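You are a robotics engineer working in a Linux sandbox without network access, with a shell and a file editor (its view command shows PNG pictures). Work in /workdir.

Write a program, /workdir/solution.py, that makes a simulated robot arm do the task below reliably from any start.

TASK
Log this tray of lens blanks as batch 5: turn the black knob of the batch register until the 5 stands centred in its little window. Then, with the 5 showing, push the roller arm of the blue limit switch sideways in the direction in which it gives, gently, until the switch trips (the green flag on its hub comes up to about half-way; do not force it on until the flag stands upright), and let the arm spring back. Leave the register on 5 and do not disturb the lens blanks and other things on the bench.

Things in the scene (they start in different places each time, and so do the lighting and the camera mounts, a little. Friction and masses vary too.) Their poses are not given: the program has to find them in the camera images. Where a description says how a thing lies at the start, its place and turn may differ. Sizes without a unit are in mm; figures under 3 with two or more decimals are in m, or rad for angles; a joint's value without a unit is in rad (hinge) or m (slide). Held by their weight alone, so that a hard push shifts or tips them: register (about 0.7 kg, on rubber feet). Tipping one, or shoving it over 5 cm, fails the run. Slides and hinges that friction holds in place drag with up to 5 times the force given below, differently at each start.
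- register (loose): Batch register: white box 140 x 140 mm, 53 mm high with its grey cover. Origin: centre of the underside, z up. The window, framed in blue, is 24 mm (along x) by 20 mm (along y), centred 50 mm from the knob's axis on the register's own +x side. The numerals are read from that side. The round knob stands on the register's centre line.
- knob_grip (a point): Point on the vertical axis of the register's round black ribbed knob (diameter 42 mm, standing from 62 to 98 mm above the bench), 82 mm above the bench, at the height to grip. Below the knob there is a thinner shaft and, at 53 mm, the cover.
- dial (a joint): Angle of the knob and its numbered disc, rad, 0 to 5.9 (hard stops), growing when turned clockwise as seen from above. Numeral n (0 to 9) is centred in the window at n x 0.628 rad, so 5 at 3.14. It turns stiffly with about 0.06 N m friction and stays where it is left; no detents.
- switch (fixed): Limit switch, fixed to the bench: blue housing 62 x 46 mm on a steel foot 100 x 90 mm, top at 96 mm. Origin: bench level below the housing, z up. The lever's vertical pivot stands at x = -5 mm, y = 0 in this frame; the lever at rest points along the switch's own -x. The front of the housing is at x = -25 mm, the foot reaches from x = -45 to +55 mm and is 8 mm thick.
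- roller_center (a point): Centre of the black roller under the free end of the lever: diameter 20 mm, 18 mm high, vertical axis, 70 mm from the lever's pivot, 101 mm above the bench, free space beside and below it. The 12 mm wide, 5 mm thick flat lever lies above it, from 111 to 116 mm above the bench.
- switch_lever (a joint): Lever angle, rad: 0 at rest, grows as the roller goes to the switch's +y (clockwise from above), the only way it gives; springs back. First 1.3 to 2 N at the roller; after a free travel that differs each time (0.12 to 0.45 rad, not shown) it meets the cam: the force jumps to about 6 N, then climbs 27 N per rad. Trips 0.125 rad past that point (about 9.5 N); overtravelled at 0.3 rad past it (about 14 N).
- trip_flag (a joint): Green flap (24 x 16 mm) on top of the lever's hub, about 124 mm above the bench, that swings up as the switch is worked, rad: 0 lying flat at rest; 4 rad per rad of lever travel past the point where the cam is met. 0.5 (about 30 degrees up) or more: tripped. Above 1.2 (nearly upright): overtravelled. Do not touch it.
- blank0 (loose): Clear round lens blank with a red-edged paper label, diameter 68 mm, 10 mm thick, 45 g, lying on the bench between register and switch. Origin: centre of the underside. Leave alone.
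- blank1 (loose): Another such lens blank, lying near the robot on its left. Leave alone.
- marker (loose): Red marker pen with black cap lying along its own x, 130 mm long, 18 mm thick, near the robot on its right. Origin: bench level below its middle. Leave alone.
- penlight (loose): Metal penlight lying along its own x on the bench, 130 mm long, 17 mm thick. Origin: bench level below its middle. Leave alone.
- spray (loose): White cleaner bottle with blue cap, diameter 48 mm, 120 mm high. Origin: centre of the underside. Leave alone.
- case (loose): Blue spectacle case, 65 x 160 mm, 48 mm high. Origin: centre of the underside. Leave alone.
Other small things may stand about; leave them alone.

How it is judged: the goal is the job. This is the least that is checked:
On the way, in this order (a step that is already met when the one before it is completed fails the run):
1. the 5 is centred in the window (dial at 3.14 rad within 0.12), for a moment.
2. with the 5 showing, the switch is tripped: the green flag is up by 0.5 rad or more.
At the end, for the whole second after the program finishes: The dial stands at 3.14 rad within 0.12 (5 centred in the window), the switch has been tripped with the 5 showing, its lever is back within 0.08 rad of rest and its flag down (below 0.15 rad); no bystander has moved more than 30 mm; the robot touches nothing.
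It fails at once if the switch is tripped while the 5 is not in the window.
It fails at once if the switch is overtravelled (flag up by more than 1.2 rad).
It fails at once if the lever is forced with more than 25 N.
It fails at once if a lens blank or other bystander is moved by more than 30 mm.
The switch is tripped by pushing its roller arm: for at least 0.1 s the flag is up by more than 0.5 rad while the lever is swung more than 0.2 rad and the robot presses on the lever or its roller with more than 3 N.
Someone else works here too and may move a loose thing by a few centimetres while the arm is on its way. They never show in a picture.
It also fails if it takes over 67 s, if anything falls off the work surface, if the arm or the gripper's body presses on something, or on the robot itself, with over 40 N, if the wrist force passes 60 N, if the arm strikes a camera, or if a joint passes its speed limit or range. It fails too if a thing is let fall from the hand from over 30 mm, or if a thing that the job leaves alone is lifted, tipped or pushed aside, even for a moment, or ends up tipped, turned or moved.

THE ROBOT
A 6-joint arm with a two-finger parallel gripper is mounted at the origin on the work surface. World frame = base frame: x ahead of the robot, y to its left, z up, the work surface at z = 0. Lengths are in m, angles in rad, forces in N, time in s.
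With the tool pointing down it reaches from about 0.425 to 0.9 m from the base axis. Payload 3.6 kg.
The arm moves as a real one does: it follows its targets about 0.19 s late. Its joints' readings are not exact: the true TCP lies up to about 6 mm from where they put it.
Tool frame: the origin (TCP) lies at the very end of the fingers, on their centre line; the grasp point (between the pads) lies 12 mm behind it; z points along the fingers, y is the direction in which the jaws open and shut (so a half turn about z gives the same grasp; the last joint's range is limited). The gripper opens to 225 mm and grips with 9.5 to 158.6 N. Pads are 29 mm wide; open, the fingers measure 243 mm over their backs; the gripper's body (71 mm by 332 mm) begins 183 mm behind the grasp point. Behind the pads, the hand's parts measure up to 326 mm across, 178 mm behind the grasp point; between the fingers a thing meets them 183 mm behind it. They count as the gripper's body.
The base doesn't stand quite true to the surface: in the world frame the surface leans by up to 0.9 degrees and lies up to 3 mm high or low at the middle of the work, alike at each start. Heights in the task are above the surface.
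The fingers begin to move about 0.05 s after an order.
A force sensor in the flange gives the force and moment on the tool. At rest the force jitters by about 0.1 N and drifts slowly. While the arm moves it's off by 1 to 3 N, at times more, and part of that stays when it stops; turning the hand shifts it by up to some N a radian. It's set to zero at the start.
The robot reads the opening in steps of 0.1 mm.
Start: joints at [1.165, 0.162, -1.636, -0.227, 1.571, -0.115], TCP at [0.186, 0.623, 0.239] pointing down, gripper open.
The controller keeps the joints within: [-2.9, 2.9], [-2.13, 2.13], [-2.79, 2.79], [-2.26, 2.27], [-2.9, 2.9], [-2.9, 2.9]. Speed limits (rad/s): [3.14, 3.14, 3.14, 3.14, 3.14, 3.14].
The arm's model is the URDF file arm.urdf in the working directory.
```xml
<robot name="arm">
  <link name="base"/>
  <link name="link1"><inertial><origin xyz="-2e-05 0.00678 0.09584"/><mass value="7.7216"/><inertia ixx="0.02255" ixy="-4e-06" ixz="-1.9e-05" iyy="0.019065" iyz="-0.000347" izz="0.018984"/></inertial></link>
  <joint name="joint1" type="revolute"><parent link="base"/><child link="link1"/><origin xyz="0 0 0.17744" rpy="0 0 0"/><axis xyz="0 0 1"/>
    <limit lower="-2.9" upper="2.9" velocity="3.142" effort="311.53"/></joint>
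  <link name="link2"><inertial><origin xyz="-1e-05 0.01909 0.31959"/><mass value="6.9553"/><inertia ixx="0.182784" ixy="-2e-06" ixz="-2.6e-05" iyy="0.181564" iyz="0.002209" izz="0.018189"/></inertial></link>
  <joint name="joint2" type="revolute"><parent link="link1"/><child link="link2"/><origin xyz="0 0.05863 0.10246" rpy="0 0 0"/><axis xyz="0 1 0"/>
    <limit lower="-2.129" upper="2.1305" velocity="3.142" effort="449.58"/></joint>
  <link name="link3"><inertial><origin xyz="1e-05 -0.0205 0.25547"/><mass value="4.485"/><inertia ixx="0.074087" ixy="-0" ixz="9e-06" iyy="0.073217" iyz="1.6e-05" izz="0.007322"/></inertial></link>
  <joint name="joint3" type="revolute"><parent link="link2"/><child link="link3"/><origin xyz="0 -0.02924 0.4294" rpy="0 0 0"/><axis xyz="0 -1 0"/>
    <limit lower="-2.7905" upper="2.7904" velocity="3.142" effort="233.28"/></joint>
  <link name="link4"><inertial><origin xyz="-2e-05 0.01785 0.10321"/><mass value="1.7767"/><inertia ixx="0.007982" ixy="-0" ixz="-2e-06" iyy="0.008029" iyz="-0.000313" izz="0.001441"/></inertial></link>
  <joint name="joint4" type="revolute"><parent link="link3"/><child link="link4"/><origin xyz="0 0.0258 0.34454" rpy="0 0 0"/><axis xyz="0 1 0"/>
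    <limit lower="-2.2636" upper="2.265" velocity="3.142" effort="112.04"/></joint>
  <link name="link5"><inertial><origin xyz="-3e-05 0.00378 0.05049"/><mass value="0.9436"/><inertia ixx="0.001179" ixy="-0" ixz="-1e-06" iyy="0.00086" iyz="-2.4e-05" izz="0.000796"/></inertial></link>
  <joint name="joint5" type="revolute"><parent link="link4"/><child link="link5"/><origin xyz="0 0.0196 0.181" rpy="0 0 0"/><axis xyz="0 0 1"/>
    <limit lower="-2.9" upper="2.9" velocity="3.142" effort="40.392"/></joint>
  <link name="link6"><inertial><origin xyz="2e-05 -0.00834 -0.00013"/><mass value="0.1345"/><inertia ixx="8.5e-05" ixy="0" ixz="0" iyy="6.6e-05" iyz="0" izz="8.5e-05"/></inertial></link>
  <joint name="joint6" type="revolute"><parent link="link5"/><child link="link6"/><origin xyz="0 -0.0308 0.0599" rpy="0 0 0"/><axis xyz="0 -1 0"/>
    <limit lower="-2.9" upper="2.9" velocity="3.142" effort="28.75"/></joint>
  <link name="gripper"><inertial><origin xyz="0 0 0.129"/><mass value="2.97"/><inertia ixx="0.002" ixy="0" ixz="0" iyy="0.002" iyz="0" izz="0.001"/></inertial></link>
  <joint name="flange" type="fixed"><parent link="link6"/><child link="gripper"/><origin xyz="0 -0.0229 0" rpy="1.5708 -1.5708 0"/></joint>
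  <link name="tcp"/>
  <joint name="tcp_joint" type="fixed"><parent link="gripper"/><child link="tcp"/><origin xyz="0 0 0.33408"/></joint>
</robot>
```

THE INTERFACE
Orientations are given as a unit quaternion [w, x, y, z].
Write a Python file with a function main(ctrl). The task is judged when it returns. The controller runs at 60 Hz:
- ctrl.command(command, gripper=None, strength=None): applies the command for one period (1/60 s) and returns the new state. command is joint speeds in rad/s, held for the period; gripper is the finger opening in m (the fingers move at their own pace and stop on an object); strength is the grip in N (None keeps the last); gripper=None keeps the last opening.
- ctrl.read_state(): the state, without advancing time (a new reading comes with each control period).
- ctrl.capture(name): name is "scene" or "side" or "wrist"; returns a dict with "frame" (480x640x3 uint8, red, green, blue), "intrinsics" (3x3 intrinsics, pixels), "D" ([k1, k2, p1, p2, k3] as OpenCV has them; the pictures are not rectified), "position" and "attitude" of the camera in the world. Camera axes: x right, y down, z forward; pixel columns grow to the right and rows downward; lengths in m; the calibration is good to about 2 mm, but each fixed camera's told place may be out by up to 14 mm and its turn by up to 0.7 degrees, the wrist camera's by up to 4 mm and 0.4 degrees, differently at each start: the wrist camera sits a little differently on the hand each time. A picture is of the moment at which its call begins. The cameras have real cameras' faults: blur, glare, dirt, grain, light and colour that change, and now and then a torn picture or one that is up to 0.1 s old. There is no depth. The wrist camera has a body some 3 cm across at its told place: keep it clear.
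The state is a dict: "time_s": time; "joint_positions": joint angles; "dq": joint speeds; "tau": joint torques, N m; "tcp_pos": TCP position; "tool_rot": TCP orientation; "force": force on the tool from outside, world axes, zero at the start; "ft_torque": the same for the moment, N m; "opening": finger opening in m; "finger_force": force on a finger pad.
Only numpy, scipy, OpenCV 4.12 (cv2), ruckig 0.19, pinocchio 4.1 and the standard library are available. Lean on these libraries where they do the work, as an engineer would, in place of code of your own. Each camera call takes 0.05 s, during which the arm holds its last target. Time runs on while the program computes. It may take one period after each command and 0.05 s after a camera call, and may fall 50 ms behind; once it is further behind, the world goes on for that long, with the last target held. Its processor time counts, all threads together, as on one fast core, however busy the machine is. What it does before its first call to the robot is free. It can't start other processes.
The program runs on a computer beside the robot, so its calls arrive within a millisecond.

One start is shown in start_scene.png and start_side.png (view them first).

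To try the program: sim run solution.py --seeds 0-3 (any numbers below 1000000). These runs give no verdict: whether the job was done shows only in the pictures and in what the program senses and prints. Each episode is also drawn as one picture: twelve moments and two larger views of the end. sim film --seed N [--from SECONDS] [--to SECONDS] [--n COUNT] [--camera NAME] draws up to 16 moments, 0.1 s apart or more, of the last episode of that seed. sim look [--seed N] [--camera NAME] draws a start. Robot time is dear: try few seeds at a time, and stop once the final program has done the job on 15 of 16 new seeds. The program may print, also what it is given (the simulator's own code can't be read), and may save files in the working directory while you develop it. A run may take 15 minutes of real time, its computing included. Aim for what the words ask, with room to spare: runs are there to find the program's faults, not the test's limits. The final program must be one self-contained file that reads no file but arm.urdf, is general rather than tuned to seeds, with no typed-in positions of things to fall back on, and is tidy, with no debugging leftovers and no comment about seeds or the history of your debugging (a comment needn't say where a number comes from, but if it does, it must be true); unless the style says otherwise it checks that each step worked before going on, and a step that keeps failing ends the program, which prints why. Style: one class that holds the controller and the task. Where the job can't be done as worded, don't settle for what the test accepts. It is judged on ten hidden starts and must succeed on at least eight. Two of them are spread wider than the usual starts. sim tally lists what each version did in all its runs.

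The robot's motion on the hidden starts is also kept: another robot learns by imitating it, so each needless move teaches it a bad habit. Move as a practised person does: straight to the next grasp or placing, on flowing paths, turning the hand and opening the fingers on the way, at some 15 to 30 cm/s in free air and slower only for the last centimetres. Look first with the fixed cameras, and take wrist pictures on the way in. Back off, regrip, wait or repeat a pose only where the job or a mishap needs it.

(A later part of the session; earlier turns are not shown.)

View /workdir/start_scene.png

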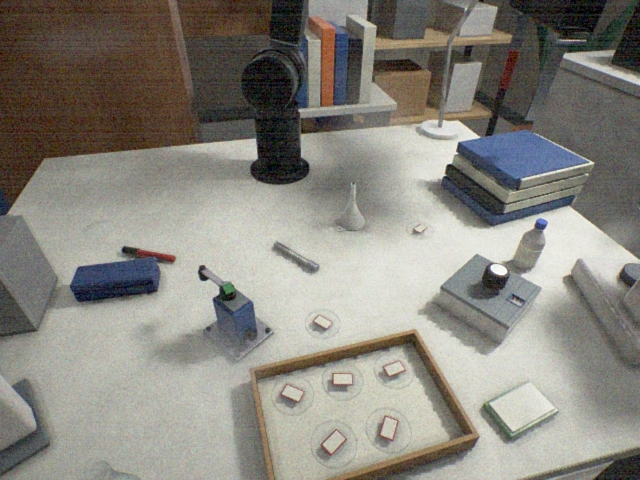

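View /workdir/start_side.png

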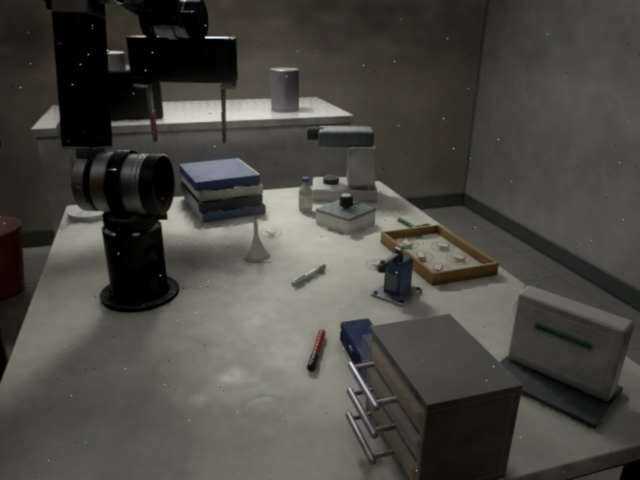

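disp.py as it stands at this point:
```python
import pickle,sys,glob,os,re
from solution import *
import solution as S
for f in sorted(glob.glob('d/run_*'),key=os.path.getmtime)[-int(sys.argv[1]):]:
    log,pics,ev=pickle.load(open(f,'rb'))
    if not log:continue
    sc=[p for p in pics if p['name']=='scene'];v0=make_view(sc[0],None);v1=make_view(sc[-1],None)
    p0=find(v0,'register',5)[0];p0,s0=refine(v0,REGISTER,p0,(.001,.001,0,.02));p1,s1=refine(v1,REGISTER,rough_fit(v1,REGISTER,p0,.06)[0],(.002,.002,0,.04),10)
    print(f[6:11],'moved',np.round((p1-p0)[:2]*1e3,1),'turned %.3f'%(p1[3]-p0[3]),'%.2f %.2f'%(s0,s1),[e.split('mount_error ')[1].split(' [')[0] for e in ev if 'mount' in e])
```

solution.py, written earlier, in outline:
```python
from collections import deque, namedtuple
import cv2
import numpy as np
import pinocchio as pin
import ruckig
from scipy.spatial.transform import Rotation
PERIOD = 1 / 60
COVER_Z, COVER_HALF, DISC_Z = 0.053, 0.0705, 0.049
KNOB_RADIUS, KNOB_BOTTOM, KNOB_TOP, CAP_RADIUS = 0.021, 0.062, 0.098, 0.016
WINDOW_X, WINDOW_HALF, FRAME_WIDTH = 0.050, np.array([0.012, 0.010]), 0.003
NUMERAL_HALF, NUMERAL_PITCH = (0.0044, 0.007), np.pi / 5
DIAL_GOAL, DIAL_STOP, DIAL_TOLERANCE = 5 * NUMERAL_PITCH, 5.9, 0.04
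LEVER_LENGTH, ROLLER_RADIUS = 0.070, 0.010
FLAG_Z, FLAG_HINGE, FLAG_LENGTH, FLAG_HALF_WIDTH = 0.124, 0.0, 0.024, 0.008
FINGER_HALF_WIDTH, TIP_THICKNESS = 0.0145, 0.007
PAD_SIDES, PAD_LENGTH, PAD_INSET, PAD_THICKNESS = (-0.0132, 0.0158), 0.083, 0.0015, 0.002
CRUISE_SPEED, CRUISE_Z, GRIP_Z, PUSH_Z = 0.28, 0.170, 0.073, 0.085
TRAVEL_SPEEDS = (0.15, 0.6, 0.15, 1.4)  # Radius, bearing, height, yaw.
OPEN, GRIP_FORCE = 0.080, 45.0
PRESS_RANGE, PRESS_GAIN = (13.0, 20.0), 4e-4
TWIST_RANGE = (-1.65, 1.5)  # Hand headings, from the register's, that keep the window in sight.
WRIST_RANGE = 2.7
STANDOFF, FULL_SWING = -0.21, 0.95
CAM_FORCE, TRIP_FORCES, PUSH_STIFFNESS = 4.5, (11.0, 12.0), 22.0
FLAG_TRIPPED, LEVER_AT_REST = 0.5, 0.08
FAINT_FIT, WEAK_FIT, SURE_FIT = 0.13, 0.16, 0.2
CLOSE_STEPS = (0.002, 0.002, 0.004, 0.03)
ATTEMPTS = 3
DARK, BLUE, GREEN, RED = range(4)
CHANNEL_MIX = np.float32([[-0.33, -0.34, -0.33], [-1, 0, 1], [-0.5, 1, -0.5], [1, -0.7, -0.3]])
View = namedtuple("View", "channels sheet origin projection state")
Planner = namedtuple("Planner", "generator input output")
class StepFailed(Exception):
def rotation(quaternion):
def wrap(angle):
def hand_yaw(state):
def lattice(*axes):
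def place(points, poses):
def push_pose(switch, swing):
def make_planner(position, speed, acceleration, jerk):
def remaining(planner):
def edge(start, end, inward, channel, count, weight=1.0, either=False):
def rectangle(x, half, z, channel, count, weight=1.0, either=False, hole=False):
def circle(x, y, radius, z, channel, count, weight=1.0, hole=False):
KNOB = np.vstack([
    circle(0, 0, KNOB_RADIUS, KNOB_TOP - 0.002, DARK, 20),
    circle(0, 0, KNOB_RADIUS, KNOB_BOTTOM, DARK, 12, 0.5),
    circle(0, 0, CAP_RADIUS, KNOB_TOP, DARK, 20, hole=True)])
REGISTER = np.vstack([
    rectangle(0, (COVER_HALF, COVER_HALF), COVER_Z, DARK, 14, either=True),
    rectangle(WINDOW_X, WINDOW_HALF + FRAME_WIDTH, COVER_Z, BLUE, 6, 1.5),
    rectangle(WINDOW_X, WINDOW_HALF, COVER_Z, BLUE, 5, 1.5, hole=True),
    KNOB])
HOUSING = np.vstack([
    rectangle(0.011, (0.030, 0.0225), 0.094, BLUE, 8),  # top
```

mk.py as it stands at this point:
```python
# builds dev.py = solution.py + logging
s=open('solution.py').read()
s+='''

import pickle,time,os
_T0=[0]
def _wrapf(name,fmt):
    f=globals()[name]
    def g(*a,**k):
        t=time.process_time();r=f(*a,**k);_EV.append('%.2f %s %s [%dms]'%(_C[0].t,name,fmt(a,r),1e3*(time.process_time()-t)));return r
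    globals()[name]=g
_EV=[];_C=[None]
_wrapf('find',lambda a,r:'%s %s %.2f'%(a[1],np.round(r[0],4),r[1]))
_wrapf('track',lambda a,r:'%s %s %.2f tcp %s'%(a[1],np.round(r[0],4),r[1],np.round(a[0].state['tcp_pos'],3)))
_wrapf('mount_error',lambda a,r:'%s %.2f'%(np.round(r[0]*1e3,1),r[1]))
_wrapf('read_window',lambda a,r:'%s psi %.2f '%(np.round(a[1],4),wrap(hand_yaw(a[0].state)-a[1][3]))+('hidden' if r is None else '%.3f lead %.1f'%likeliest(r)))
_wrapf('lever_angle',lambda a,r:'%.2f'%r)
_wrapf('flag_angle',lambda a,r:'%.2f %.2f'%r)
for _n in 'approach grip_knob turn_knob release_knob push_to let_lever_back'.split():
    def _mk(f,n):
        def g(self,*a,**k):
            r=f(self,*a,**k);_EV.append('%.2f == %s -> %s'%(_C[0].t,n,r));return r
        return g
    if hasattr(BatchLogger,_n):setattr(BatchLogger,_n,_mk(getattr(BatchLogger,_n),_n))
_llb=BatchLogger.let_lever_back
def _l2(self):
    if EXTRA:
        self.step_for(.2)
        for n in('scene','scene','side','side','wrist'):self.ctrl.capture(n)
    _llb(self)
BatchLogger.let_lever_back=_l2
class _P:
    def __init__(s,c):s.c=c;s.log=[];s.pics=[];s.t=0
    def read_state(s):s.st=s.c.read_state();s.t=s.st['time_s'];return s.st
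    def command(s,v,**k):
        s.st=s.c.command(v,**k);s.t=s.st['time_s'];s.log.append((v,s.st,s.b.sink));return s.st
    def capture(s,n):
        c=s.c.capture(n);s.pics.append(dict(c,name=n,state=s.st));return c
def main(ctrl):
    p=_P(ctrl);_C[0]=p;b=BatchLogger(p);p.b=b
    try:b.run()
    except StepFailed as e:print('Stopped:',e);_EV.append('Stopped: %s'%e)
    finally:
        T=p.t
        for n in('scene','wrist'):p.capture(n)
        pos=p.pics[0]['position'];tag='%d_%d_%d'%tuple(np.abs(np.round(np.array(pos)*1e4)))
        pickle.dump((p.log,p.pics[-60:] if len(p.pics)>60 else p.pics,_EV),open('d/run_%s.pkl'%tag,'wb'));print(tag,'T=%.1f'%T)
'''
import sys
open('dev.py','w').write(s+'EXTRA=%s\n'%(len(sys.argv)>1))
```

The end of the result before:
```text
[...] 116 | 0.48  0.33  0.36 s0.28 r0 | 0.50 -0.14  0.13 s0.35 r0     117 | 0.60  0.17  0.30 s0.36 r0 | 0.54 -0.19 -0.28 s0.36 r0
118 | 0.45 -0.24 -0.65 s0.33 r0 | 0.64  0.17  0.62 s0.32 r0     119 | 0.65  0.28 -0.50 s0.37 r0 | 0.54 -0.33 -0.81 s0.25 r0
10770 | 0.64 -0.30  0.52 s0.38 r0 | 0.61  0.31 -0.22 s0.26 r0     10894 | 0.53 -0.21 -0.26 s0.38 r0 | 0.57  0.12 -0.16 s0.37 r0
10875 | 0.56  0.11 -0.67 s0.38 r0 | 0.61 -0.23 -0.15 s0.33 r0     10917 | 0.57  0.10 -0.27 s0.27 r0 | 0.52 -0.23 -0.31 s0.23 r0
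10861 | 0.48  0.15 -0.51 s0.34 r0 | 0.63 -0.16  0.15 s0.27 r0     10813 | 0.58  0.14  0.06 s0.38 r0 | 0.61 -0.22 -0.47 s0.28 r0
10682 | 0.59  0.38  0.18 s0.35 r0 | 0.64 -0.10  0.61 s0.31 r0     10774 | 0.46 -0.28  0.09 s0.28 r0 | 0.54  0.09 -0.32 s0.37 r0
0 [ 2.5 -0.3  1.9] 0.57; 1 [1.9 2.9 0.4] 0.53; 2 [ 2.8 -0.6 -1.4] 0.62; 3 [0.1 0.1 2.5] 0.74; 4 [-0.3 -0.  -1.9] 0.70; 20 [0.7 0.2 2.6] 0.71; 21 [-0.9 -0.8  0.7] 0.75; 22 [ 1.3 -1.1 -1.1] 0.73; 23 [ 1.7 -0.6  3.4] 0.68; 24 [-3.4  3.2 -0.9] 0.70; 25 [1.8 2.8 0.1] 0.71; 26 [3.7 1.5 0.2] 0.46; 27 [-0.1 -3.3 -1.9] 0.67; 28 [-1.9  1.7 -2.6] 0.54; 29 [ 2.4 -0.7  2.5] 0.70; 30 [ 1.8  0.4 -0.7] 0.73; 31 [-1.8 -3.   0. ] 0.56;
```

```bash
cd /workdir; python3 mk.py; sim run dev.py --seeds 26,56,81,82,90,65 | grep -v drawn; python3 sm.py 6 v | cut -c1-170; python3 disp.py 6
```

```text
seed 26: ran (17.02 s, 0.09 s of it while the program computed)
  peaks (forces smoothed over 0.04 s; joint_speed as a share of its limit): {'wrist_N': 23.81, 'joint_speed': 0.41}
  printed:
    Done: the register shows 5, and the switch was tripped and has sprung back.
    2306_7040_5312 T=15.6
seed 56: ran (15.77 s, 0.13 s of it while the program computed)
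  peaks (forces smoothed over 0.04 s; joint_speed as a share of its limit): {'wrist_N': 29.4, 'joint_speed': 0.43}
  printed:
    Done: the register shows 5, and the switch was tripped and has sprung back.
    2306_7040_5312 T=14.3
seed 81: ran (18.65 s, 0.08 s of it while the program computed)
  peaks (forces smoothed over 0.04 s; joint_speed as a share of its limit): {'wrist_N': 22.52, 'joint_speed': 0.43}
  printed:
    Done: the register shows 5, and the switch was tripped and has sprung back.
    2306_7040_5312 T=17.2
seed 82: ran (18.82 s, 0.11 s of it while the program computed)
  peaks (forces smoothed over 0.04 s; joint_speed as a share of its limit): {'wrist_N': 19.49, 'joint_speed': 0.41}
  printed:
    Done: the register shows 5, and the switch was tripped and has sprung back.
    2306_7040_5312 T=17.4
seed 90: ran (16.98 s, 0.07 s of it while the program computed)
  peaks (forces smoothed over 0.04 s; joint_speed as a share of its limit): {'wrist_N': 19.1, 'joint_speed': 0.43}
  printed:
    Done: the register shows 5, and the switch was tripped and has sprung back.
    2306_7040_5312 T=15.5
seed 65: ran (18.56 s, 0.11 s of it while the program computed)
  peaks (forces smoothed over 0.04 s; joint_speed as a share of its limit): {'wrist_N': 23.65, 'joint_speed': 0.43}
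  printed:
    Done: the register shows 5, and the switch was tripped and has sprung back.
    2306_7040_5312 T=17.1
6 run
##### d/run_10894_1443_6004.pkl
0.00 find register [ 0.5345 -0.215   0.     -0.254 ] 0.38 [243ms]
0.00 find switch [ 0.568   0.1248  0.     -0.15  ] 0.37 [115ms]
4.12 track register [ 0.5252 -0.2244  0.0047 -0.2378] 0.42 tcp [ 0.561 -0.163  0.178] [20ms]
4.12 read_window [ 0.5252 -0.2244  0.0047 -0.2378] psi 1.49 6.044 lead 0.1 [3ms]
4.42 track register [ 0.5276 -0.2182  0.0012 -0.24  ] 0.45 tcp [ 0.541 -0.206  0.173] [16ms]
4.42 read_window [ 0.5276 -0.2182  0.0012 -0.24  ] psi 1.49 1.037 lead 2.5 [8ms]
4.72 track register [ 0.527  -0.2177  0.0024 -0.2459] 0.50 tcp [ 0.53  -0.223  0.155] [23ms]
4.72 read_window [ 0.527  -0.2177  0.0024 -0.2459] psi 1.50 2.284 lead 0.3 [7ms]
5.10 == approach -> None
5.48 == grip_knob -> True
5.73 read_window [ 0.5288 -0.2182  0.0026 -0.2375] psi 1.50 4.817 lead 0.0 [4ms]
5.93 read_window [ 0.529  -0.2182  0.0027 -0.24  ] psi 1.49 0.588 lead 1.4 [4ms]
6.13 read_window [ 0.529  -0.2182  0.0019 -0.2435] psi 1.44 0.568 lead 0.6 [8ms]
6.33 read_window [ 0.5291 -0.2182  0.0024 -0.2466] psi 1.32 0.559 lead 2.9 [3ms]
6.68 read_window [ 0.5299 -0.2183  0.0019 -0.2482] psi 0.97 2.812 lead 0.2 [3ms]
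6.88 read_window [ 0.5303 -0.2191  0.0014 -0.2448] psi 0.73 1.147 lead 2.6 [8ms]
7.23 read_window [ 0.5307 -0.2197  0.0015 -0.2428] psi 0.33 0.928 lead 0.2 [8ms]
7.58 read_window [ 0.5308 -0.2204  0.001  -0.2338] psi -0.10 1.975 lead 2.7 [8ms]
7.93 read_window [ 5.301e-01 -2.206e-01  2.000e-04 -2.418e-01] psi -0.51 2.394 lead 8.9 [7ms]
8.28 read_window [ 0.5299 -0.2212  0.0015 -0.2504] psi -0.91 4.179 lead 0.1 [4ms]
8.63 read_window [ 0.529  -0.2214  0.0025 -0.2464] psi -1.19 3.082 lead 6.2 [7ms]
8.98 read_window [ 0.5281 -0.2236  0.0066 -0.226 ] psi -1.26 3.132 lead 5.0 [10ms]
8.98 == turn_knob -> True
9.63 == release_knob -> None
10.08 read_window [ 5.296e-01 -2.212e-01 -2.000e-04 -2.429e-01] psi -1.19 3.122 lead 4.7 [4ms]
11.08 track switch [ 0.5643  0.1256  0.005  -0.15  ] 0.43 tcp [0.531 0.034 0.175] [27ms]
11.38 track switch [ 0.5645  0.1265  0.0076 -0.146 ] 0.48 tcp [0.512 0.087 0.173] [15ms]
11.70 track switch [ 0.5652  0.1274  0.0081 -0.1373] 0.51 tcp [0.497 0.106 0.154] [15ms]
11.97 == approach -> None
13.97 == push_to -> True
13.97 flag_angle 0.80 0.59 [87ms]
16.48 == let_lever_back -> None
mount ['[ 1.9  0.7 -1.3] 0.70', '[ 1.5  0.7 -0.5] 0.71', '[ 1.4  0.6 -0.5] 0.71']
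grip F [[-2.2, -9.6, -17.3], [-4.0, -11.2, -19.4], [-5.6, -10.4, -20.2], [-11.3, -4.5, -19.9], [-9.4, -0.2, -18.5], [-4.3, -2.9, -17.0], [-2.6, -6.5, -18.1]] sink -4.0..0
push 2ff 10.9 wrist [-0.7 11.  -3.7] maxF 11.8 first contact yaw -0.124 top yaw -0.659
vmax 0.28 T 16.5
##### d/run_10917_1611_6113.pkl
0.00 find register [0.5969 0.0854 0.     0.318 ] 0.10 [359ms]
0.00 find switch [ 0.5211 -0.2291  0.     -0.3112] 0.23 [215ms]
0.00 find register [ 0.5005 -0.1868  0.     -0.4872] 0.18 [362ms]
0.00 find register [0.5975 0.085  0.     0.306 ] 0.10 [349ms]
Stopped: the fixed cameras do not show the register
##### d/run_10774_1506_6037.pkl
0.00 find register [ 0.4645 -0.2825  0.      0.0864] 0.28 [412ms]
0.00 find switch [ 0.5448  0.0933  0.     -0.3233] 0.37 [230ms]
4.36 track register [ 4.735e-01 -2.736e-01  4.000e-04  5.860e-02] 0.36 tcp [ 0.509 -0.225  0.179] [30ms]
4.36 read_window [ 4.735e-01 -2.736e-01  4.000e-04  5.860e-02] psi 1.49 0.698 lead 2.7 [7ms]
4.66 track register [ 0.4734 -0.2734  0.0012  0.0618] 0.41 tcp [ 0.48  -0.27   0.174] [23ms]
4.66 read_window [ 0.4734 -0.2734  0.0012  0.0618] psi 1.50 0.728 lead 5.3 [7ms]
4.96 track register [ 0.4732 -0.2738  0.002   0.057 ] 0.44 tcp [ 0.471 -0.283  0.156] [23ms]
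4.96 read_window [ 0.4732 -0.2738  0.002   0.057 ] psi 1.51 0.708 lead 6.3 [7ms]
5.41 == approach -> None
5.94 == grip_knob -> True
6.83 read_window [ 0.4756 -0.2745  0.002   0.0522] psi 0.99 1.207 lead 12.0 [6ms]
7.24 read_window [ 0.4771 -0.2756  0.004   0.0621] psi 0.47 1.735 lead 7.4 [10ms]
7.66 read_window [ 0.4761 -0.2766  0.0026  0.0641] psi -0.04 2.244 lead 4.7 [7ms]
8.07 read_window [ 0.4752 -0.2759 -0.0005  0.0586] psi -0.55 2.763 lead 1.0 [7ms]
8.68 read_window [ 0.4754 -0.2771  0.0023  0.0681] psi -0.93 3.122 lead 7.6 [9ms]
8.68 == turn_knob -> True
9.32 == release_knob -> None
9.78 read_window [ 4.748e-01 -2.760e-01  3.000e-04  5.780e-02] psi -0.89 3.132 lead 6.8 [3ms]
10.88 track switch [ 0.5576  0.0956  0.0008 -0.3233] 0.42 tcp [0.504 0.002 0.173] [15ms]
11.18 track switch [ 0.5579  0.0965 -0.0014 -0.3218] 0.49 tcp [0.49  0.059 0.172] [27ms]
11.49 track switch [ 0.5585  0.096   0.005  -0.3201] 0.49 tcp [0.485 0.084 0.153] [31ms]
11.82 == approach -> None
14.06 == push_to -> True
14.06 flag_angle 0.75 0.60 [100ms]
16.18 lever_angle 0.03 [15ms]
16.18 == let_lever_back -> None
mount ['[-0.3 -2.6 -1.5] 0.57', '[-0.7 -2.6 -1.8] 0.59', '[-0.6 -2.6 -2.8] 0.59']
grip F [[-0.0, -3.8, -7.8], [0.2, -5.9, -11.1], [-0.8, 0.3, -7.0], [-1.3, 1.5, -11.3], [-2.5, 6.5, -12.0], [0.7, 3.9, -12.0], [0.6, 6.6, -12.3]] sink 0.0..1.1
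push 2ff 10.9 wrist [-0.8 10.6 -3.4] maxF 12.0 first contact yaw -0.301 top yaw -0.875
vmax 0.28 T 16.2
##### d/run_10682_1121_5734.pkl
0.00 find register [0.5932 0.3786 0.     0.1823] 0.35 [387ms]
0.00 find switch [ 0.6364 -0.0969  0.      0.6084] 0.31 [223ms]
2.19 find register [0.6073 0.3618 0.     0.1184] 0.13 [131ms]
2.19 track register [0.6065 0.3646 0.007  0.1319] 0.14 tcp [0.535 0.434 0.183] [175ms]
2.49 find register [0.6569 0.3125 0.     0.0533] 0.11 [151ms]
2.49 track register [0.5978 0.3709 0.0111 0.1333] 0.24 tcp [0.575 0.392 0.175] [199ms]
2.49 read_window [0.5978 0.3709 0.0111 0.1333] psi 1.51 4.039 lead 0.1 [8ms]
2.79 track register [0.5991 0.3697 0.0084 0.1333] 0.24 tcp [0.591 0.38  0.17 ] [24ms]
2.79 read_window [0.5991 0.3697 0.0084 0.1333] psi 1.54 hidden [3ms]
3.09 find register [0.5756 0.4187 0.     0.1208] 0.08 [163ms]
3.09 track register [0.5974 0.3694 0.008  0.1333] 0.23 tcp [0.598 0.376 0.152] [207ms]
3.09 read_window [0.5974 0.3694 0.008  0.1333] psi 1.52 hidden [4ms]
3.46 == approach -> None
4.03 == grip_knob -> True
4.66 read_window [0.5993 0.3694 0.0093 0.1377] psi 1.29 1.735 lead 5.5 [3ms]
5.11 read_window [0.6001 0.3691 0.008  0.1373] psi 0.79 2.234 lead 0.8 [7ms]
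5.59 read_window [0.6007 0.369  0.0097 0.1259] psi 0.30 2.753 lead 1.1 [7ms]
6.19 read_window [0.6007 0.368  0.0089 0.1359] psi -0.09 3.132 lead 6.1 [3ms]
6.19 == turn_knob -> True
6.83 == release_knob -> None
7.28 read_window [0.6008 0.3687 0.0072 0.1359] psi -0.06 3.142 lead 5.2 [8ms]
9.06 track switch [ 0.6383 -0.1088  0.0089  0.6196] 0.27 tcp [ 0.627 -0.104  0.17 ] [23ms]
9.36 track switch [ 0.637  -0.1097  0.0047  0.5987] 0.30 tcp [ 0.609 -0.15   0.169] [23ms]
9.66 track switch [ 0.6373 -0.1097  0.0084  0.6116] 0.41 tcp [ 0.604 -0.17   0.154] [30ms]
9.93 == approach -> None
11.93 == push_to -> True
11.93 flag_angle 0.80 0.44 [67ms]
13.94 lever_angle -0.00 [16ms]
13.94 == let_lever_back -> None
mount ['[-0.3  2.7 -6.1] 0.34', '[-0.7  2.3 -6.3] 0.37', '[-0.7  2.2 -6.3] 0.34', '[-1.   2.2 -6.1] 0.35']
grip F [[-0.4, -4.4, -5.6], [-2.3, -8.9, -13.7], [-2.4, 1.9, -4.7], [-1.0, 4.1, -8.5], [-0.4, 8.7, -13.7], [-1.5, 11.7, -19.0], [-2.6, 14.1, -21.7]] sink 0.0..1.2
push 2ff 10.9 wrist [ 0.3 11.7  3.8] maxF 12.7 first contact yaw 0.635 top yaw 0.138
vmax 0.28 T 13.9
##### d/run_10813_1485_5846.pkl
0.00 find register [0.5826 0.1353 0.     0.0661] 0.38 [382ms]
0.00 find switch [ 0.606  -0.218   0.     -0.4655] 0.28 [215ms]
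2.85 track register [0.5866 0.1174 0.0086 0.0274] 0.26 tcp [0.575 0.194 0.181] [27ms]
2.85 read_window [0.5866 0.1174 0.0086 0.0274] psi 1.49 hidden [4ms]
3.15 track register [0.5836 0.125  0.0054 0.0381] 0.34 tcp [0.584 0.147 0.174] [24ms]
3.15 read_window [0.5836 0.125  0.0054 0.0381] psi 1.51 hidden [3ms]
3.45 track register [0.5831 0.1254 0.0065 0.0449] 0.38 tcp [0.588 0.124 0.155] [29ms]
3.45 read_window [0.5831 0.1254 0.0065 0.0449] psi 1.49 0.918 lead 0.0 [7ms]
3.82 == approach -> None
4.35 == grip_knob -> True
4.98 read_window [0.5873 0.1259 0.0057 0.0381] psi 1.30 0.688 lead 7.1 [7ms]
5.43 read_window [0.5872 0.125  0.0055 0.0309] psi 0.80 1.187 lead 11.3 [7ms]
5.88 read_window [0.5865 0.1242 0.0044 0.0236] psi 0.28 1.705 lead 6.4 [7ms]
6.30 read_window [0.586  0.1244 0.0046 0.0112] psi -0.22 0.519 lead 0.8 [8ms]
6.72 read_window [ 0.586   0.1241  0.0056 -0.0439] psi -0.67 2.673 lead 10.6 [6ms]
7.30 read_window [ 0.5861  0.125   0.0046 -0.0146] psi -1.09 3.082 lead 6.4 [11ms]
7.85 read_window [ 0.5861  0.1251  0.0048 -0.0131] psi -1.14 3.132 lead 7.9 [3ms]
7.85 == turn_knob -> True
8.48 == release_knob -> None
8.93 read_window [ 0.5857  0.125   0.0041 -0.0103] psi -1.10 3.142 lead 7.4 [4ms]
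9.57 track switch [ 0.5869 -0.2288  0.0057 -0.3604] 0.28 tcp [ 0.588 -0.024  0.17 ] [28ms]
9.88 track switch [ 0.5865 -0.2308  0.0061 -0.3659] 0.27 tcp [ 0.577 -0.101  0.171] [24ms]
10.20 track switch [ 0.5851 -0.2332  0.0049 -0.3711] 0.36 tcp [ 0.553 -0.171  0.171] [27ms]
10.50 track switch [ 0.5846 -0.2341  0.0094 -0.3815] 0.32 tcp [ 0.528 -0.218  0.165] [25ms]
10.98 == approach -> None
13.35 == push_to -> True
13.35 flag_angle 0.70 0.40 [47ms]
15.53 lever_angle -0.01 [16ms]
15.53 == let_lever_back -> None
mount ['[-2.6  5.  -2.8] 0.45', '[-2.5  3.8 -1.1] 0.49', '[ 4.9  2.  -1.7] 0.52']
grip F [[-2.6, -1.7, -6.4], [-1.3, -6.1, -11.1], [-1.0, -5.6, -11.4], [-1.2, -3.1, -4.2], [-0.8, -4.0, -7.4], [-1.4, -4.7, -9.1], [-1.3, -5.5, -9.9]] sink 0.0..2.0
push 2ff 10.9 wrist [ 0.2 10.9 -1. ] maxF 11.5 first contact yaw -0.394 top yaw -1.035
vmax 0.28 T 15.5
##### d/run_2306_7040_5312.pkl
0.00 find register [ 0.514  -0.2605  0.     -0.0525] 0.36 [293ms]
0.00 find switch [ 0.4191  0.2298  0.     -0.1237] 0.28 [226ms]
4.49 track register [ 0.5189 -0.2692 -0.0048 -0.0231] 0.35 tcp [ 0.547 -0.206  0.178] [28ms]
4.49 read_window [ 0.5189 -0.2692 -0.0048 -0.0231] psi 1.45 0.279 lead 0.0 [7ms]
4.79 track register [ 0.5195 -0.2632  0.0075 -0.0636] 0.37 tcp [ 0.525 -0.25   0.173] [28ms]
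4.79 read_window [ 0.5195 -0.2632  0.0075 -0.0636] psi 1.51 hidden [0ms]
5.09 track register [ 0.5186 -0.265   0.001  -0.0683] 0.44 tcp [ 0.52  -0.267  0.153] [27ms]
5.09 read_window [ 0.5186 -0.265   0.001  -0.0683] psi 1.54 0.229 lead 0.8 [8ms]
5.49 == approach -> None
5.99 == grip_knob -> True
6.62 read_window [ 0.5193 -0.266   0.0018 -0.0686] psi 1.30 2.773 lead 0.7 [7ms]
6.83 read_window [ 0.5189 -0.2659  0.0018 -0.0739] psi 1.10 1.546 lead 0.3 [8ms]
7.03 read_window [ 0.5189 -0.2673 -0.0012 -0.0585] psi 0.88 0.219 lead 0.9 [11ms]
7.22 read_window [ 0.5191 -0.2686 -0.0026 -0.057 ] psi 0.67 1.027 lead 2.4 [10ms]
7.42 read_window [ 5.196e-01 -2.677e-01  1.000e-04 -5.510e-02] psi 0.46 1.257 lead 9.8 [4ms]
7.86 read_window [ 0.52   -0.2671 -0.0013 -0.0697] psi -0.03 1.765 lead 11.2 [12ms]
8.28 read_window [ 0.5198 -0.2673 -0.0007 -0.0672] psi -0.55 2.254 lead 3.8 [7ms]
8.69 read_window [ 5.201e-01 -2.664e-01 -5.000e-04 -8.020e-02] psi -1.04 2.753 lead 0.3 [8ms]
9.28 read_window [ 5.203e-01 -2.667e-01 -1.000e-04 -8.540e-02] psi -1.39 3.112 lead 7.3 [8ms]
9.28 == turn_knob -> True
9.94 == release_knob -> None
10.39 read_window [ 0.5203 -0.2667 -0.0009 -0.0819] psi -1.35 3.112 lead 5.6 [7ms]
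12.14 track switch [ 0.4218  0.2252 -0.0027 -0.2046] 0.40 tcp [0.402 0.18  0.174] [27ms]
12.44 track switch [ 0.4218  0.2254  0.0031 -0.1924] 0.49 tcp [0.366 0.204 0.173] [31ms]
12.76 track switch [ 0.4223  0.225   0.0046 -0.1928] 0.51 tcp [0.351 0.207 0.15 ] [27ms]
13.09 == approach -> None
15.11 == push_to -> True
15.11 flag_angle 0.75 0.56 [84ms]
17.11 lever_angle -0.01 [20ms]
17.11 == let_lever_back -> None
mount ['[0.5 1.4 1.8] 0.72']
grip F [[1.9, -5.5, -10.7], [3.9, -6.7, -15.2], [0.1, 3.8, -8.1], [-2.2, 7.0, -12.9], [-0.5, 7.1, -10.3], [0.0, 9.5, -14.1], [1.5, 11.2, -20.7]] sink 0.0..1.6
push 2ff 10.9 wrist [-0.5 10.5 -7.4] maxF 13.9 first contact yaw -0.174 top yaw -0.669
vmax 0.29 T 17.1
10894 moved [ 1.2 -0.4] turned 0.000 0.38 0.36 ['[ 1.9  0.7 -1.3] 0.70', '[ 1.5  0.7 -0.5] 0.71', '[ 1.4  0.6 -0.5] 0.71']
10774 moved [1.7 1.9] turned -0.005 0.28 0.28 ['[-0.3 -2.6 -1.5] 0.57', '[-0.7 -2.6 -1.8] 0.59', '[-0.6 -2.6 -2.8] 0.59']
10682 moved [0.7 1.9] turned -0.003 0.35 0.35 ['[-0.3  2.7 -6.1] 0.34', '[-0.7  2.3 -6.3] 0.37', '[-0.7  2.2 -6.3] 0.34', '[-1.   2.2 -6.1] 0.35']
10813 moved [  7.7 -10. ] turned -0.061 0.38 0.39 ['[-2.6  5.  -2.8] 0.45', '[-2.5  3.8 -1.1] 0.49', '[ 4.9  2.  -1.7] 0.52']
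2306_ moved [0.7 3. ] turned -0.038 0.37 0.36 ['[0.5 1.4 1.8] 0.72']
```

```bash
cd /workdir; sed -i "s/pos=p.pics\[0\]\['position'\]/pos=p.pics[3]['position']/" mk.py; sed -n '/^class BatchLogger/,$p' solution.py; awk 'length>120' solution.py; python3 - <<'E'
import pickle,glob,numpy as np
from solution import *
log,pics,ev=pickle.load(open(glob.glob('d/run_2306*')[0],'rb'))
t=np.array([s['time_s'] for _,s,_ in log]);P=np.array([s['tcp_pos'] for _,s,_ in log]);Y=np.unwrap([hand_yaw(s) for _,s,_ in log])
T=np.arange(t[0],t[-1],.05);Pi=np.c_[[np.interp(T,t,x) for x in P.T]].T;v=np.linalg.norm(np.diff(Pi,axis=0),axis=1)/.05;w=np.diff(np.interp(T,t,Y))/.05
im=np.full((500,1800,3),255,np.uint8)
for y,k,c in((v,1400,(255,0,0)),(np.abs(w),280,(0,0,255)),(Pi[1:,2],1800,(0,150,0))):cv2.polylines(im,[np.int32(np.c_[T[1:]*100,480-y*k])],False,c,2)
for s in range(18):cv2.putText(im,str(s),(s*100,497),0,.5,(0,0,0))
cv2.imwrite('d/v.png',im)
E
```

View /workdir/d/v.png

```text
class BatchLogger:
    """Holds the controller and does the job.

    The tool's target is the sum of smooth motions that may overlap: travel (radius, bearing,
    height and yaw), a dip onto the work, the sink that presses the knob and the lever's swing.
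    """

    def __init__(self, ctrl):
        cv2.setNumThreads(1)
        self.model = pin.buildModelFromUrdf("arm.urdf")
        self.data, self.tcp = self.model.createData(), self.model.getFrameId("tcp")
        self.ctrl = ctrl
        self.state = ctrl.read_state()
        self.joints = np.array(self.state["joint_positions"])
        x, y, z = self.state["tcp_pos"]
        self.travel = make_planner([np.hypot(x, y), np.arctan2(y, x), z, hand_yaw(self.state)],
                                   TRAVEL_SPEEDS, [0.5, 1.1, 0.5, 3.0], [3.0, 6.0, 3.0, 15.0])
        self.dip = make_planner([0.0], [0.16], [0.6], [4.0])
        self.swing = make_planner([STANDOFF], [0.45], [2.5], [20.0])
        self.sink = 0.0
        self.opening = OPEN
        self.vertical_forces = deque(maxlen=4)
        self.free_force = 0.0
        self.poses = {}
        self.mount_error = np.zeros(3)
        self.evidence = np.zeros_like(DIAL_ANGLES)

    def run(self):
        self.calibrate_wrist()
        self.survey()
        self.set_dial()
        self.trip_switch()
        print("Done: the register shows 5, and the switch was tripped and has sprung back.")

    # ------------------------------------------------------------------------------ motion

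    def step(self):
        """Advance all motions by one control period."""
        for planner in (self.travel, self.dip, self.swing):
            planner.generator.update(planner.input, planner.output)
            planner.output.pass_to_input(planner.input)
        pose = self.travel_pose() + (0, 0, self.dip.input.current_position[0] - self.sink, 0)
        swing = self.swing.input.current_position[0]
        if swing != STANDOFF:
            pose += push_pose(self.poses["switch"], swing) - push_pose(self.poses["switch"], STANDOFF)
        speeds = np.clip((self.solve_joints(pose) - self.joints) / PERIOD, -2.5, 2.5)
        self.joints = self.joints + speeds * PERIOD
        self.state = self.ctrl.command(speeds, gripper=self.opening, strength=GRIP_FORCE)
        self.vertical_forces.append(self.state["force"][2])

    def step_for(self, duration):
        for _ in range(round(duration / PERIOD)):
            self.step()

    def step_until(self, condition, timeout):
        for _ in range(round(timeout / PERIOD)):
            if condition():
                return True
            self.step()
        return False

    def solve_joints(self, pose):
        c, s = np.cos(pose[3]), np.sin(pose[3])
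        attitude, joints = np.array([[c, s, 0], [s, -c, 0], [0, 0, -1]]), self.joints.copy()
        for _ in range(2):
            jacobian = pin.computeFrameJacobian(self.model, self.data, joints, self.tcp, pin.LOCAL_WORLD_ALIGNED)
            frame = pin.updateFramePlacement(self.model, self.data, self.tcp)
            error = np.r_[pose[:3] - frame.translation, pin.log3(attitude @ frame.rotation.T)]
            joints += np.linalg.solve(jacobian, error)
        if np.any(np.abs(joints) > self.model.upperPositionLimit - 0.01):
            raise StepFailed("the work lies beyond the range of the arm's joints")
        return joints

    def travel_pose(self):
        radius, bearing, z, yaw = self.travel.input.current_position
        return np.array([radius * np.cos(bearing), radius * np.sin(bearing), z, yaw])

    def travel_to(self, xy, yaw):
        """Head for a place at cruising height, with a yaw as near as the last joint allows."""
        radius, bearing = np.hypot(*xy), np.arctan2(xy[1], xy[0])
        yaw = np.clip(yaw, bearing - WRIST_RANGE - 0.2, bearing + WRIST_RANGE - 0.1)
        self.travel.input.target_position = [radius, bearing, CRUISE_Z, yaw]
        speeds = list(TRAVEL_SPEEDS)
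        speeds[1] = min(speeds[1], CRUISE_SPEED / max(radius, self.travel.input.current_position[0]))
        self.travel.input.max_velocity = speeds

    def dip_to(self, z):
        self.dip.input.target_position = [z - CRUISE_Z]

    def height(self):
        return self.travel_pose()[2] + self.dip.input.current_position[0]

    # ------------------------------------------------------------------------------ looking

    def remember(self, name, pose):
        """Keep a thing's pose, with its yaw within half a turn of its bearing."""
        bearing = np.arctan2(pose[1], pose[0])
        self.poses[name] = np.r_[pose[:3], bearing + wrap(pose[3] - bearing)]

    def still_view(self, camera):
        """The median of three pictures, which takes out grain and a torn one."""
        shots = [self.ctrl.capture(camera) for _ in range(3)]
        a, b, c = (shot["frame"] for shot in shots)
        median = np.maximum(np.minimum(a, b), np.minimum(np.maximum(a, b), c))
        return make_view({**shots[0], "frame": median}, self.state)

    def wrist_view(self):
        self.state = self.ctrl.read_state()
        view = make_view(self.ctrl.capture("wrist"), self.state)
        return view._replace(origin=np.float32(view.origin + rotation(self.state["tool_rot"]) @ self.mount_error))

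    def calibrate_wrist(self):
        """Correct the wrist camera's told place from the open pads, if they show well enough."""
        error, score = mount_error(self.still_view("wrist"))
        if score > SURE_FIT:
            self.mount_error = error

    def survey(self):
        """Find the register and the switch; the side camera helps if the scene camera is unsure."""
        scores = dict.fromkeys(THINGS, FAINT_FIT)
        for camera, count, handicap in (("scene", 3, 0.0), ("scene", 12, 0.0), ("side", 3, 0.06)):
            view = self.still_view(camera)
            for name in THINGS:
                if scores[name] < SURE_FIT:
                    pose, score = find(view, name, count)
                    if score - handicap > scores[name]:
                        scores[name] = score - handicap
                        self.remember(name, pose)
            if min(scores.values()) >= SURE_FIT:
                return
        for name in THINGS:
            if name not in self.poses:
                raise StepFailed(f"the fixed cameras do not show the {name}")

    def approach(self, name, goal, clear_z):
        """Travel to the tool pose goal() and come down on it, tracking the thing on the way.

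        The fingertips stay above clear_z until the thing has been seen from close by and they
        are lined up with it.
        """
        sightings, close, next_look = deque(maxlen=3), False, 0.0
        deadline = self.state["time_s"] + 9
        while self.state["time_s"] < deadline:
            target = goal()
            self.travel_to(target[:2], target[3])
            distance = np.hypot(*(target - self.travel_pose())[:2])
            if close and distance < 0.008:
                self.dip_to(target[2])
                if remaining(self.dip) < 0.004 and remaining(self.travel) < 0.002:
                    return
            else:
                self.dip_to(clear_z if sightings and distance < 0.05 else CRUISE_Z)
            self.step()

            # The gripper's body hides what lies behind the fingers.
            ahead, aside, _ = (target[:3] - self.state["tcp_pos"]) @ rotation(self.state["tool_rot"])
            lag = np.hypot(ahead, aside)
            in_sight = lag < 0.2 and ahead > -0.06
            if not in_sight or self.state["time_s"] < next_look or (close and self.height() < clear_z - 0.02):
                continue
            next_look = self.state["time_s"] + 0.3
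            view = self.wrist_view()
            pose, score = track(view, name, self.poses[name])
            if score < WEAK_FIT:
                continue
            # A picture may be late, so only a jump too big for that shows that the thing was moved.
            pose[3] = self.poses[name][3] + wrap(pose[3] - self.poses[name][3])
            jump = np.abs(pose - self.poses[name])
            if np.hypot(*jump[:2]) > 0.006 + 0.4 * lag or jump[3] > 0.3:
                sightings.clear()
            sightings.append(pose)
            self.remember(name, np.median(sightings, axis=0))
            close = lag < 0.08
            if name == "register":
                reading = read_window(view, pose)
                if reading is not None:
                    self.evidence = 0.5 * self.evidence + reading
        raise StepFailed(f"the wrist camera could not line the hand up with the {name}")

    # ------------------------------------------------------------------------------ the register

    def set_dial(self):
        for _ in range(ATTEMPTS):
            self.opening = OPEN
            self.approach("register", self.grip_pose, KNOB_TOP + 0.02)
            done = self.grip_knob() and self.turn_knob()
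            self.release_knob()
            if done and self.five_stays():
                return
        raise StepFailed("the 5 could not be centred in the window")

    def five_stays(self):
        """Set off for the switch and look back at the window; False if it has lost the 5."""
        standoff = self.standoff_pose()
        self.travel_to(standoff[:2], standoff[3])
        self.opening = 0.0
        for delay in (0.45, 0.2, 0.2):
            self.step_for(delay)
            view = self.wrist_view()
            register, score = settle(view, REGISTER, self.poses["register"], 0.016)
            reading = read_window(view, register) if score > WEAK_FIT else None
            if reading is not None:
                self.evidence = reading
                return reading[np.abs(DIAL_ANGLES - DIAL_GOAL) < 2 * DIAL_TOLERANCE].max() > -5
        return True

    def needed_turn(self, evidence):
        """The clockwise turn to the 5, and whether it is known.

        A register counts up, so that is the way to try while the window shows a gap, and turning
        back takes a clearer reading.
        """
        dial, lead = likeliest(evidence)
        turn = DIAL_GOAL - (dial if dial < DIAL_STOP + 0.2 else dial - 2 * np.pi)
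        if lead < (4 if turn > -NUMERAL_PITCH / 2 else 9):
            return np.pi, False
        return turn, True

    def grip_pose(self):
        x, y, z, yaw = self.poses["register"]
        twist = np.clip(self.needed_turn(self.evidence)[0], *TWIST_RANGE)
        return np.array([x, y, GRIP_Z + np.clip(z, -0.006, 0.006), yaw + twist])

    def grip_knob(self):
        """Grip as the arm settles its last millimetres, which presses the register down."""
        self.step_until(lambda: remaining(self.dip) < 0.001, 1.0)
        self.opening = KNOB_RADIUS
        self.step_until(lambda: self.state["opening"] < 2 * KNOB_RADIUS + 0.008, 1.0)
        self.free_force = np.mean(self.vertical_forces)
        held = self.step_until(lambda: self.state["finger_force"] > 0.8 * GRIP_FORCE, 1.0)
        return (held and abs(self.state["opening"] - 2 * KNOB_RADIUS) < 0.006
                and self.press_until(lambda: self.press() > 0.6 * PRESS_RANGE[0], 2.0))

    def press(self):
        return np.mean(self.vertical_forces) - self.free_force

    def press_until(self, condition, timeout):
        """Like step_until, while keeping the register pressed on the bench."""
        for _ in range(round(timeout / PERIOD)):
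            shortfall = np.clip(self.press(), *PRESS_RANGE) - self.press()
            self.sink = np.clip(self.sink + PRESS_GAIN * shortfall * PERIOD, -0.006, 0.008)
            self.step()
            if condition():
                return True
        return False

    def turn_knob(self):
        """Turn the held knob until the 5 is seen centred; False if that needs a new grip.

        While the knob is held, the dial angle plus the hand's twist against the register stays
        the same, so all readings are gathered as evidence of the dial angle at the first twist.
        """
        def turned(evidence, angle):
            return np.interp(DIAL_ANGLES - angle, DIAL_ANGLES, evidence, period=2 * np.pi)

        def at_rest():
            return remaining(self.travel) < 0.001 and abs(self.state["dq"][5]) < 0.1

        xy, start = self.travel_pose()[:2], self.poses["register"]
        first_twist = wrap(hand_yaw(self.state) - start[3])
        gathered, rests, deadline = self.evidence, 0, self.state["time_s"] + 9
        while rests < 5 and self.state["time_s"] < deadline:
            turn, known = self.needed_turn(gathered)
            self.travel_to(xy, self.poses["register"][3] + np.clip(first_twist - turn, *TWIST_RANGE))
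            last_yaw, stride = hand_yaw(self.state), 0.5 if known else 0.2
            self.press_until(lambda: at_rest() or abs(wrap(hand_yaw(self.state) - last_yaw)) > stride, 2.0)
            resting = at_rest()
            rests += resting
            view = self.wrist_view()
            register, score = settle(view, REGISTER, self.poses["register"], 0.004)
            if score < WEAK_FIT:
                continue
            if resting:
                self.remember("register", register)
            progress = wrap(hand_yaw(view.state) - register[3]) - first_twist
            reading = read_window(view, register)
            if reading is not None:
                gathered = 0.8 * gathered + turned(reading, progress)
            self.evidence = turned(gathered, -progress)
            if resting:
                error, known = self.needed_turn(self.evidence if reading is None else 0.4 * self.evidence + reading)
                if known and abs(error) < DIAL_TOLERANCE:
                    return True
            if abs(wrap(register[3] - start[3])) > 0.25:
                self.remember("register", register)
                break
        self.travel_to(xy, self.travel_pose()[3])
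        return False

    def release_knob(self):
        """Open the fingers and start to rise; returns once they are clear of the knob."""
        self.opening = OPEN
        if not self.step_until(lambda: self.state["opening"] > 2 * KNOB_RADIUS + 0.008, 1.0):
            raise StepFailed("the fingers do not let go of the knob")
        self.dip_to(CRUISE_Z)
        while self.height() < KNOB_TOP + 0.012:
            self.sink *= 0.8
            self.step()
        self.sink = 0.0

    # ------------------------------------------------------------------------------ the switch

    def trip_switch(self):
        for _ in range(ATTEMPTS):
            self.approach("switch", self.standoff_pose, FLAG_Z + 0.016)
            tripped = self.push_lever()
            self.let_lever_back()
            if tripped:
                return
        raise StepFailed("the switch did not trip")

    def standoff_pose(self):
        return push_pose(self.poses["switch"], STANDOFF)

    def lever_force(self):
        """The gripper reports the mean over its two fingers, of which one pushes."""
        return 2 * self.state["finger_force"]

    def lever_swing(self):
        return wrap(self.poses["switch"][3] - hand_yaw(self.state))

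    def push_to(self, force):
        """Swing the lever through its free travel and on to a force; False if it never comes."""
        self.swing.input.max_velocity = [0.45]
        limit, target = FULL_SWING, FULL_SWING
        for _ in range(round(5 / PERIOD)):
            load, swing = self.lever_force(), self.lever_swing()
            if load > force - 0.3:
                return True
            if load > CAM_FORCE:
                limit = min(limit, swing + 0.32)
                target = min(limit, swing + (force - load) / PUSH_STIFFNESS)
            if swing > limit - 0.005:
                break
            self.swing.input.target_position = [target]
            self.step()
        return False

    def push_lever(self):
        """Push until the flag is half-way up. If the picture is unclear, the force has to do."""
        for force in TRIP_FORCES:
            if not self.push_to(force):
                return False
            angle, score = flag_angle(self.wrist_view(), self.poses["switch"], self.lever_swing() - 0.25)
            if angle > FLAG_TRIPPED or score < SURE_FIT:
                return True
        return False

    def let_lever_back(self):
        """Give way along the arc, lift off and see that the lever is at rest."""
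        self.swing.input.max_velocity = [0.9]
        self.swing.input.target_position = [STANDOFF]
        self.step_until(lambda: remaining(self.swing) < 0.12, 3.0)
        self.dip_to(CRUISE_Z)
        self.step_until(lambda: self.state["tcp_pos"][2] > CRUISE_Z - 0.006, 3.0)
        for _ in range(ATTEMPTS):
            if abs(lever_angle(self.wrist_view(), self.poses["switch"])) < LEVER_AT_REST:
                return
        raise StepFailed("the lever is not seen back at rest")


def main(ctrl):
    try:
        BatchLogger(ctrl).run()
    except StepFailed as failure:
        print(f"Stopped: {failure}.")
```

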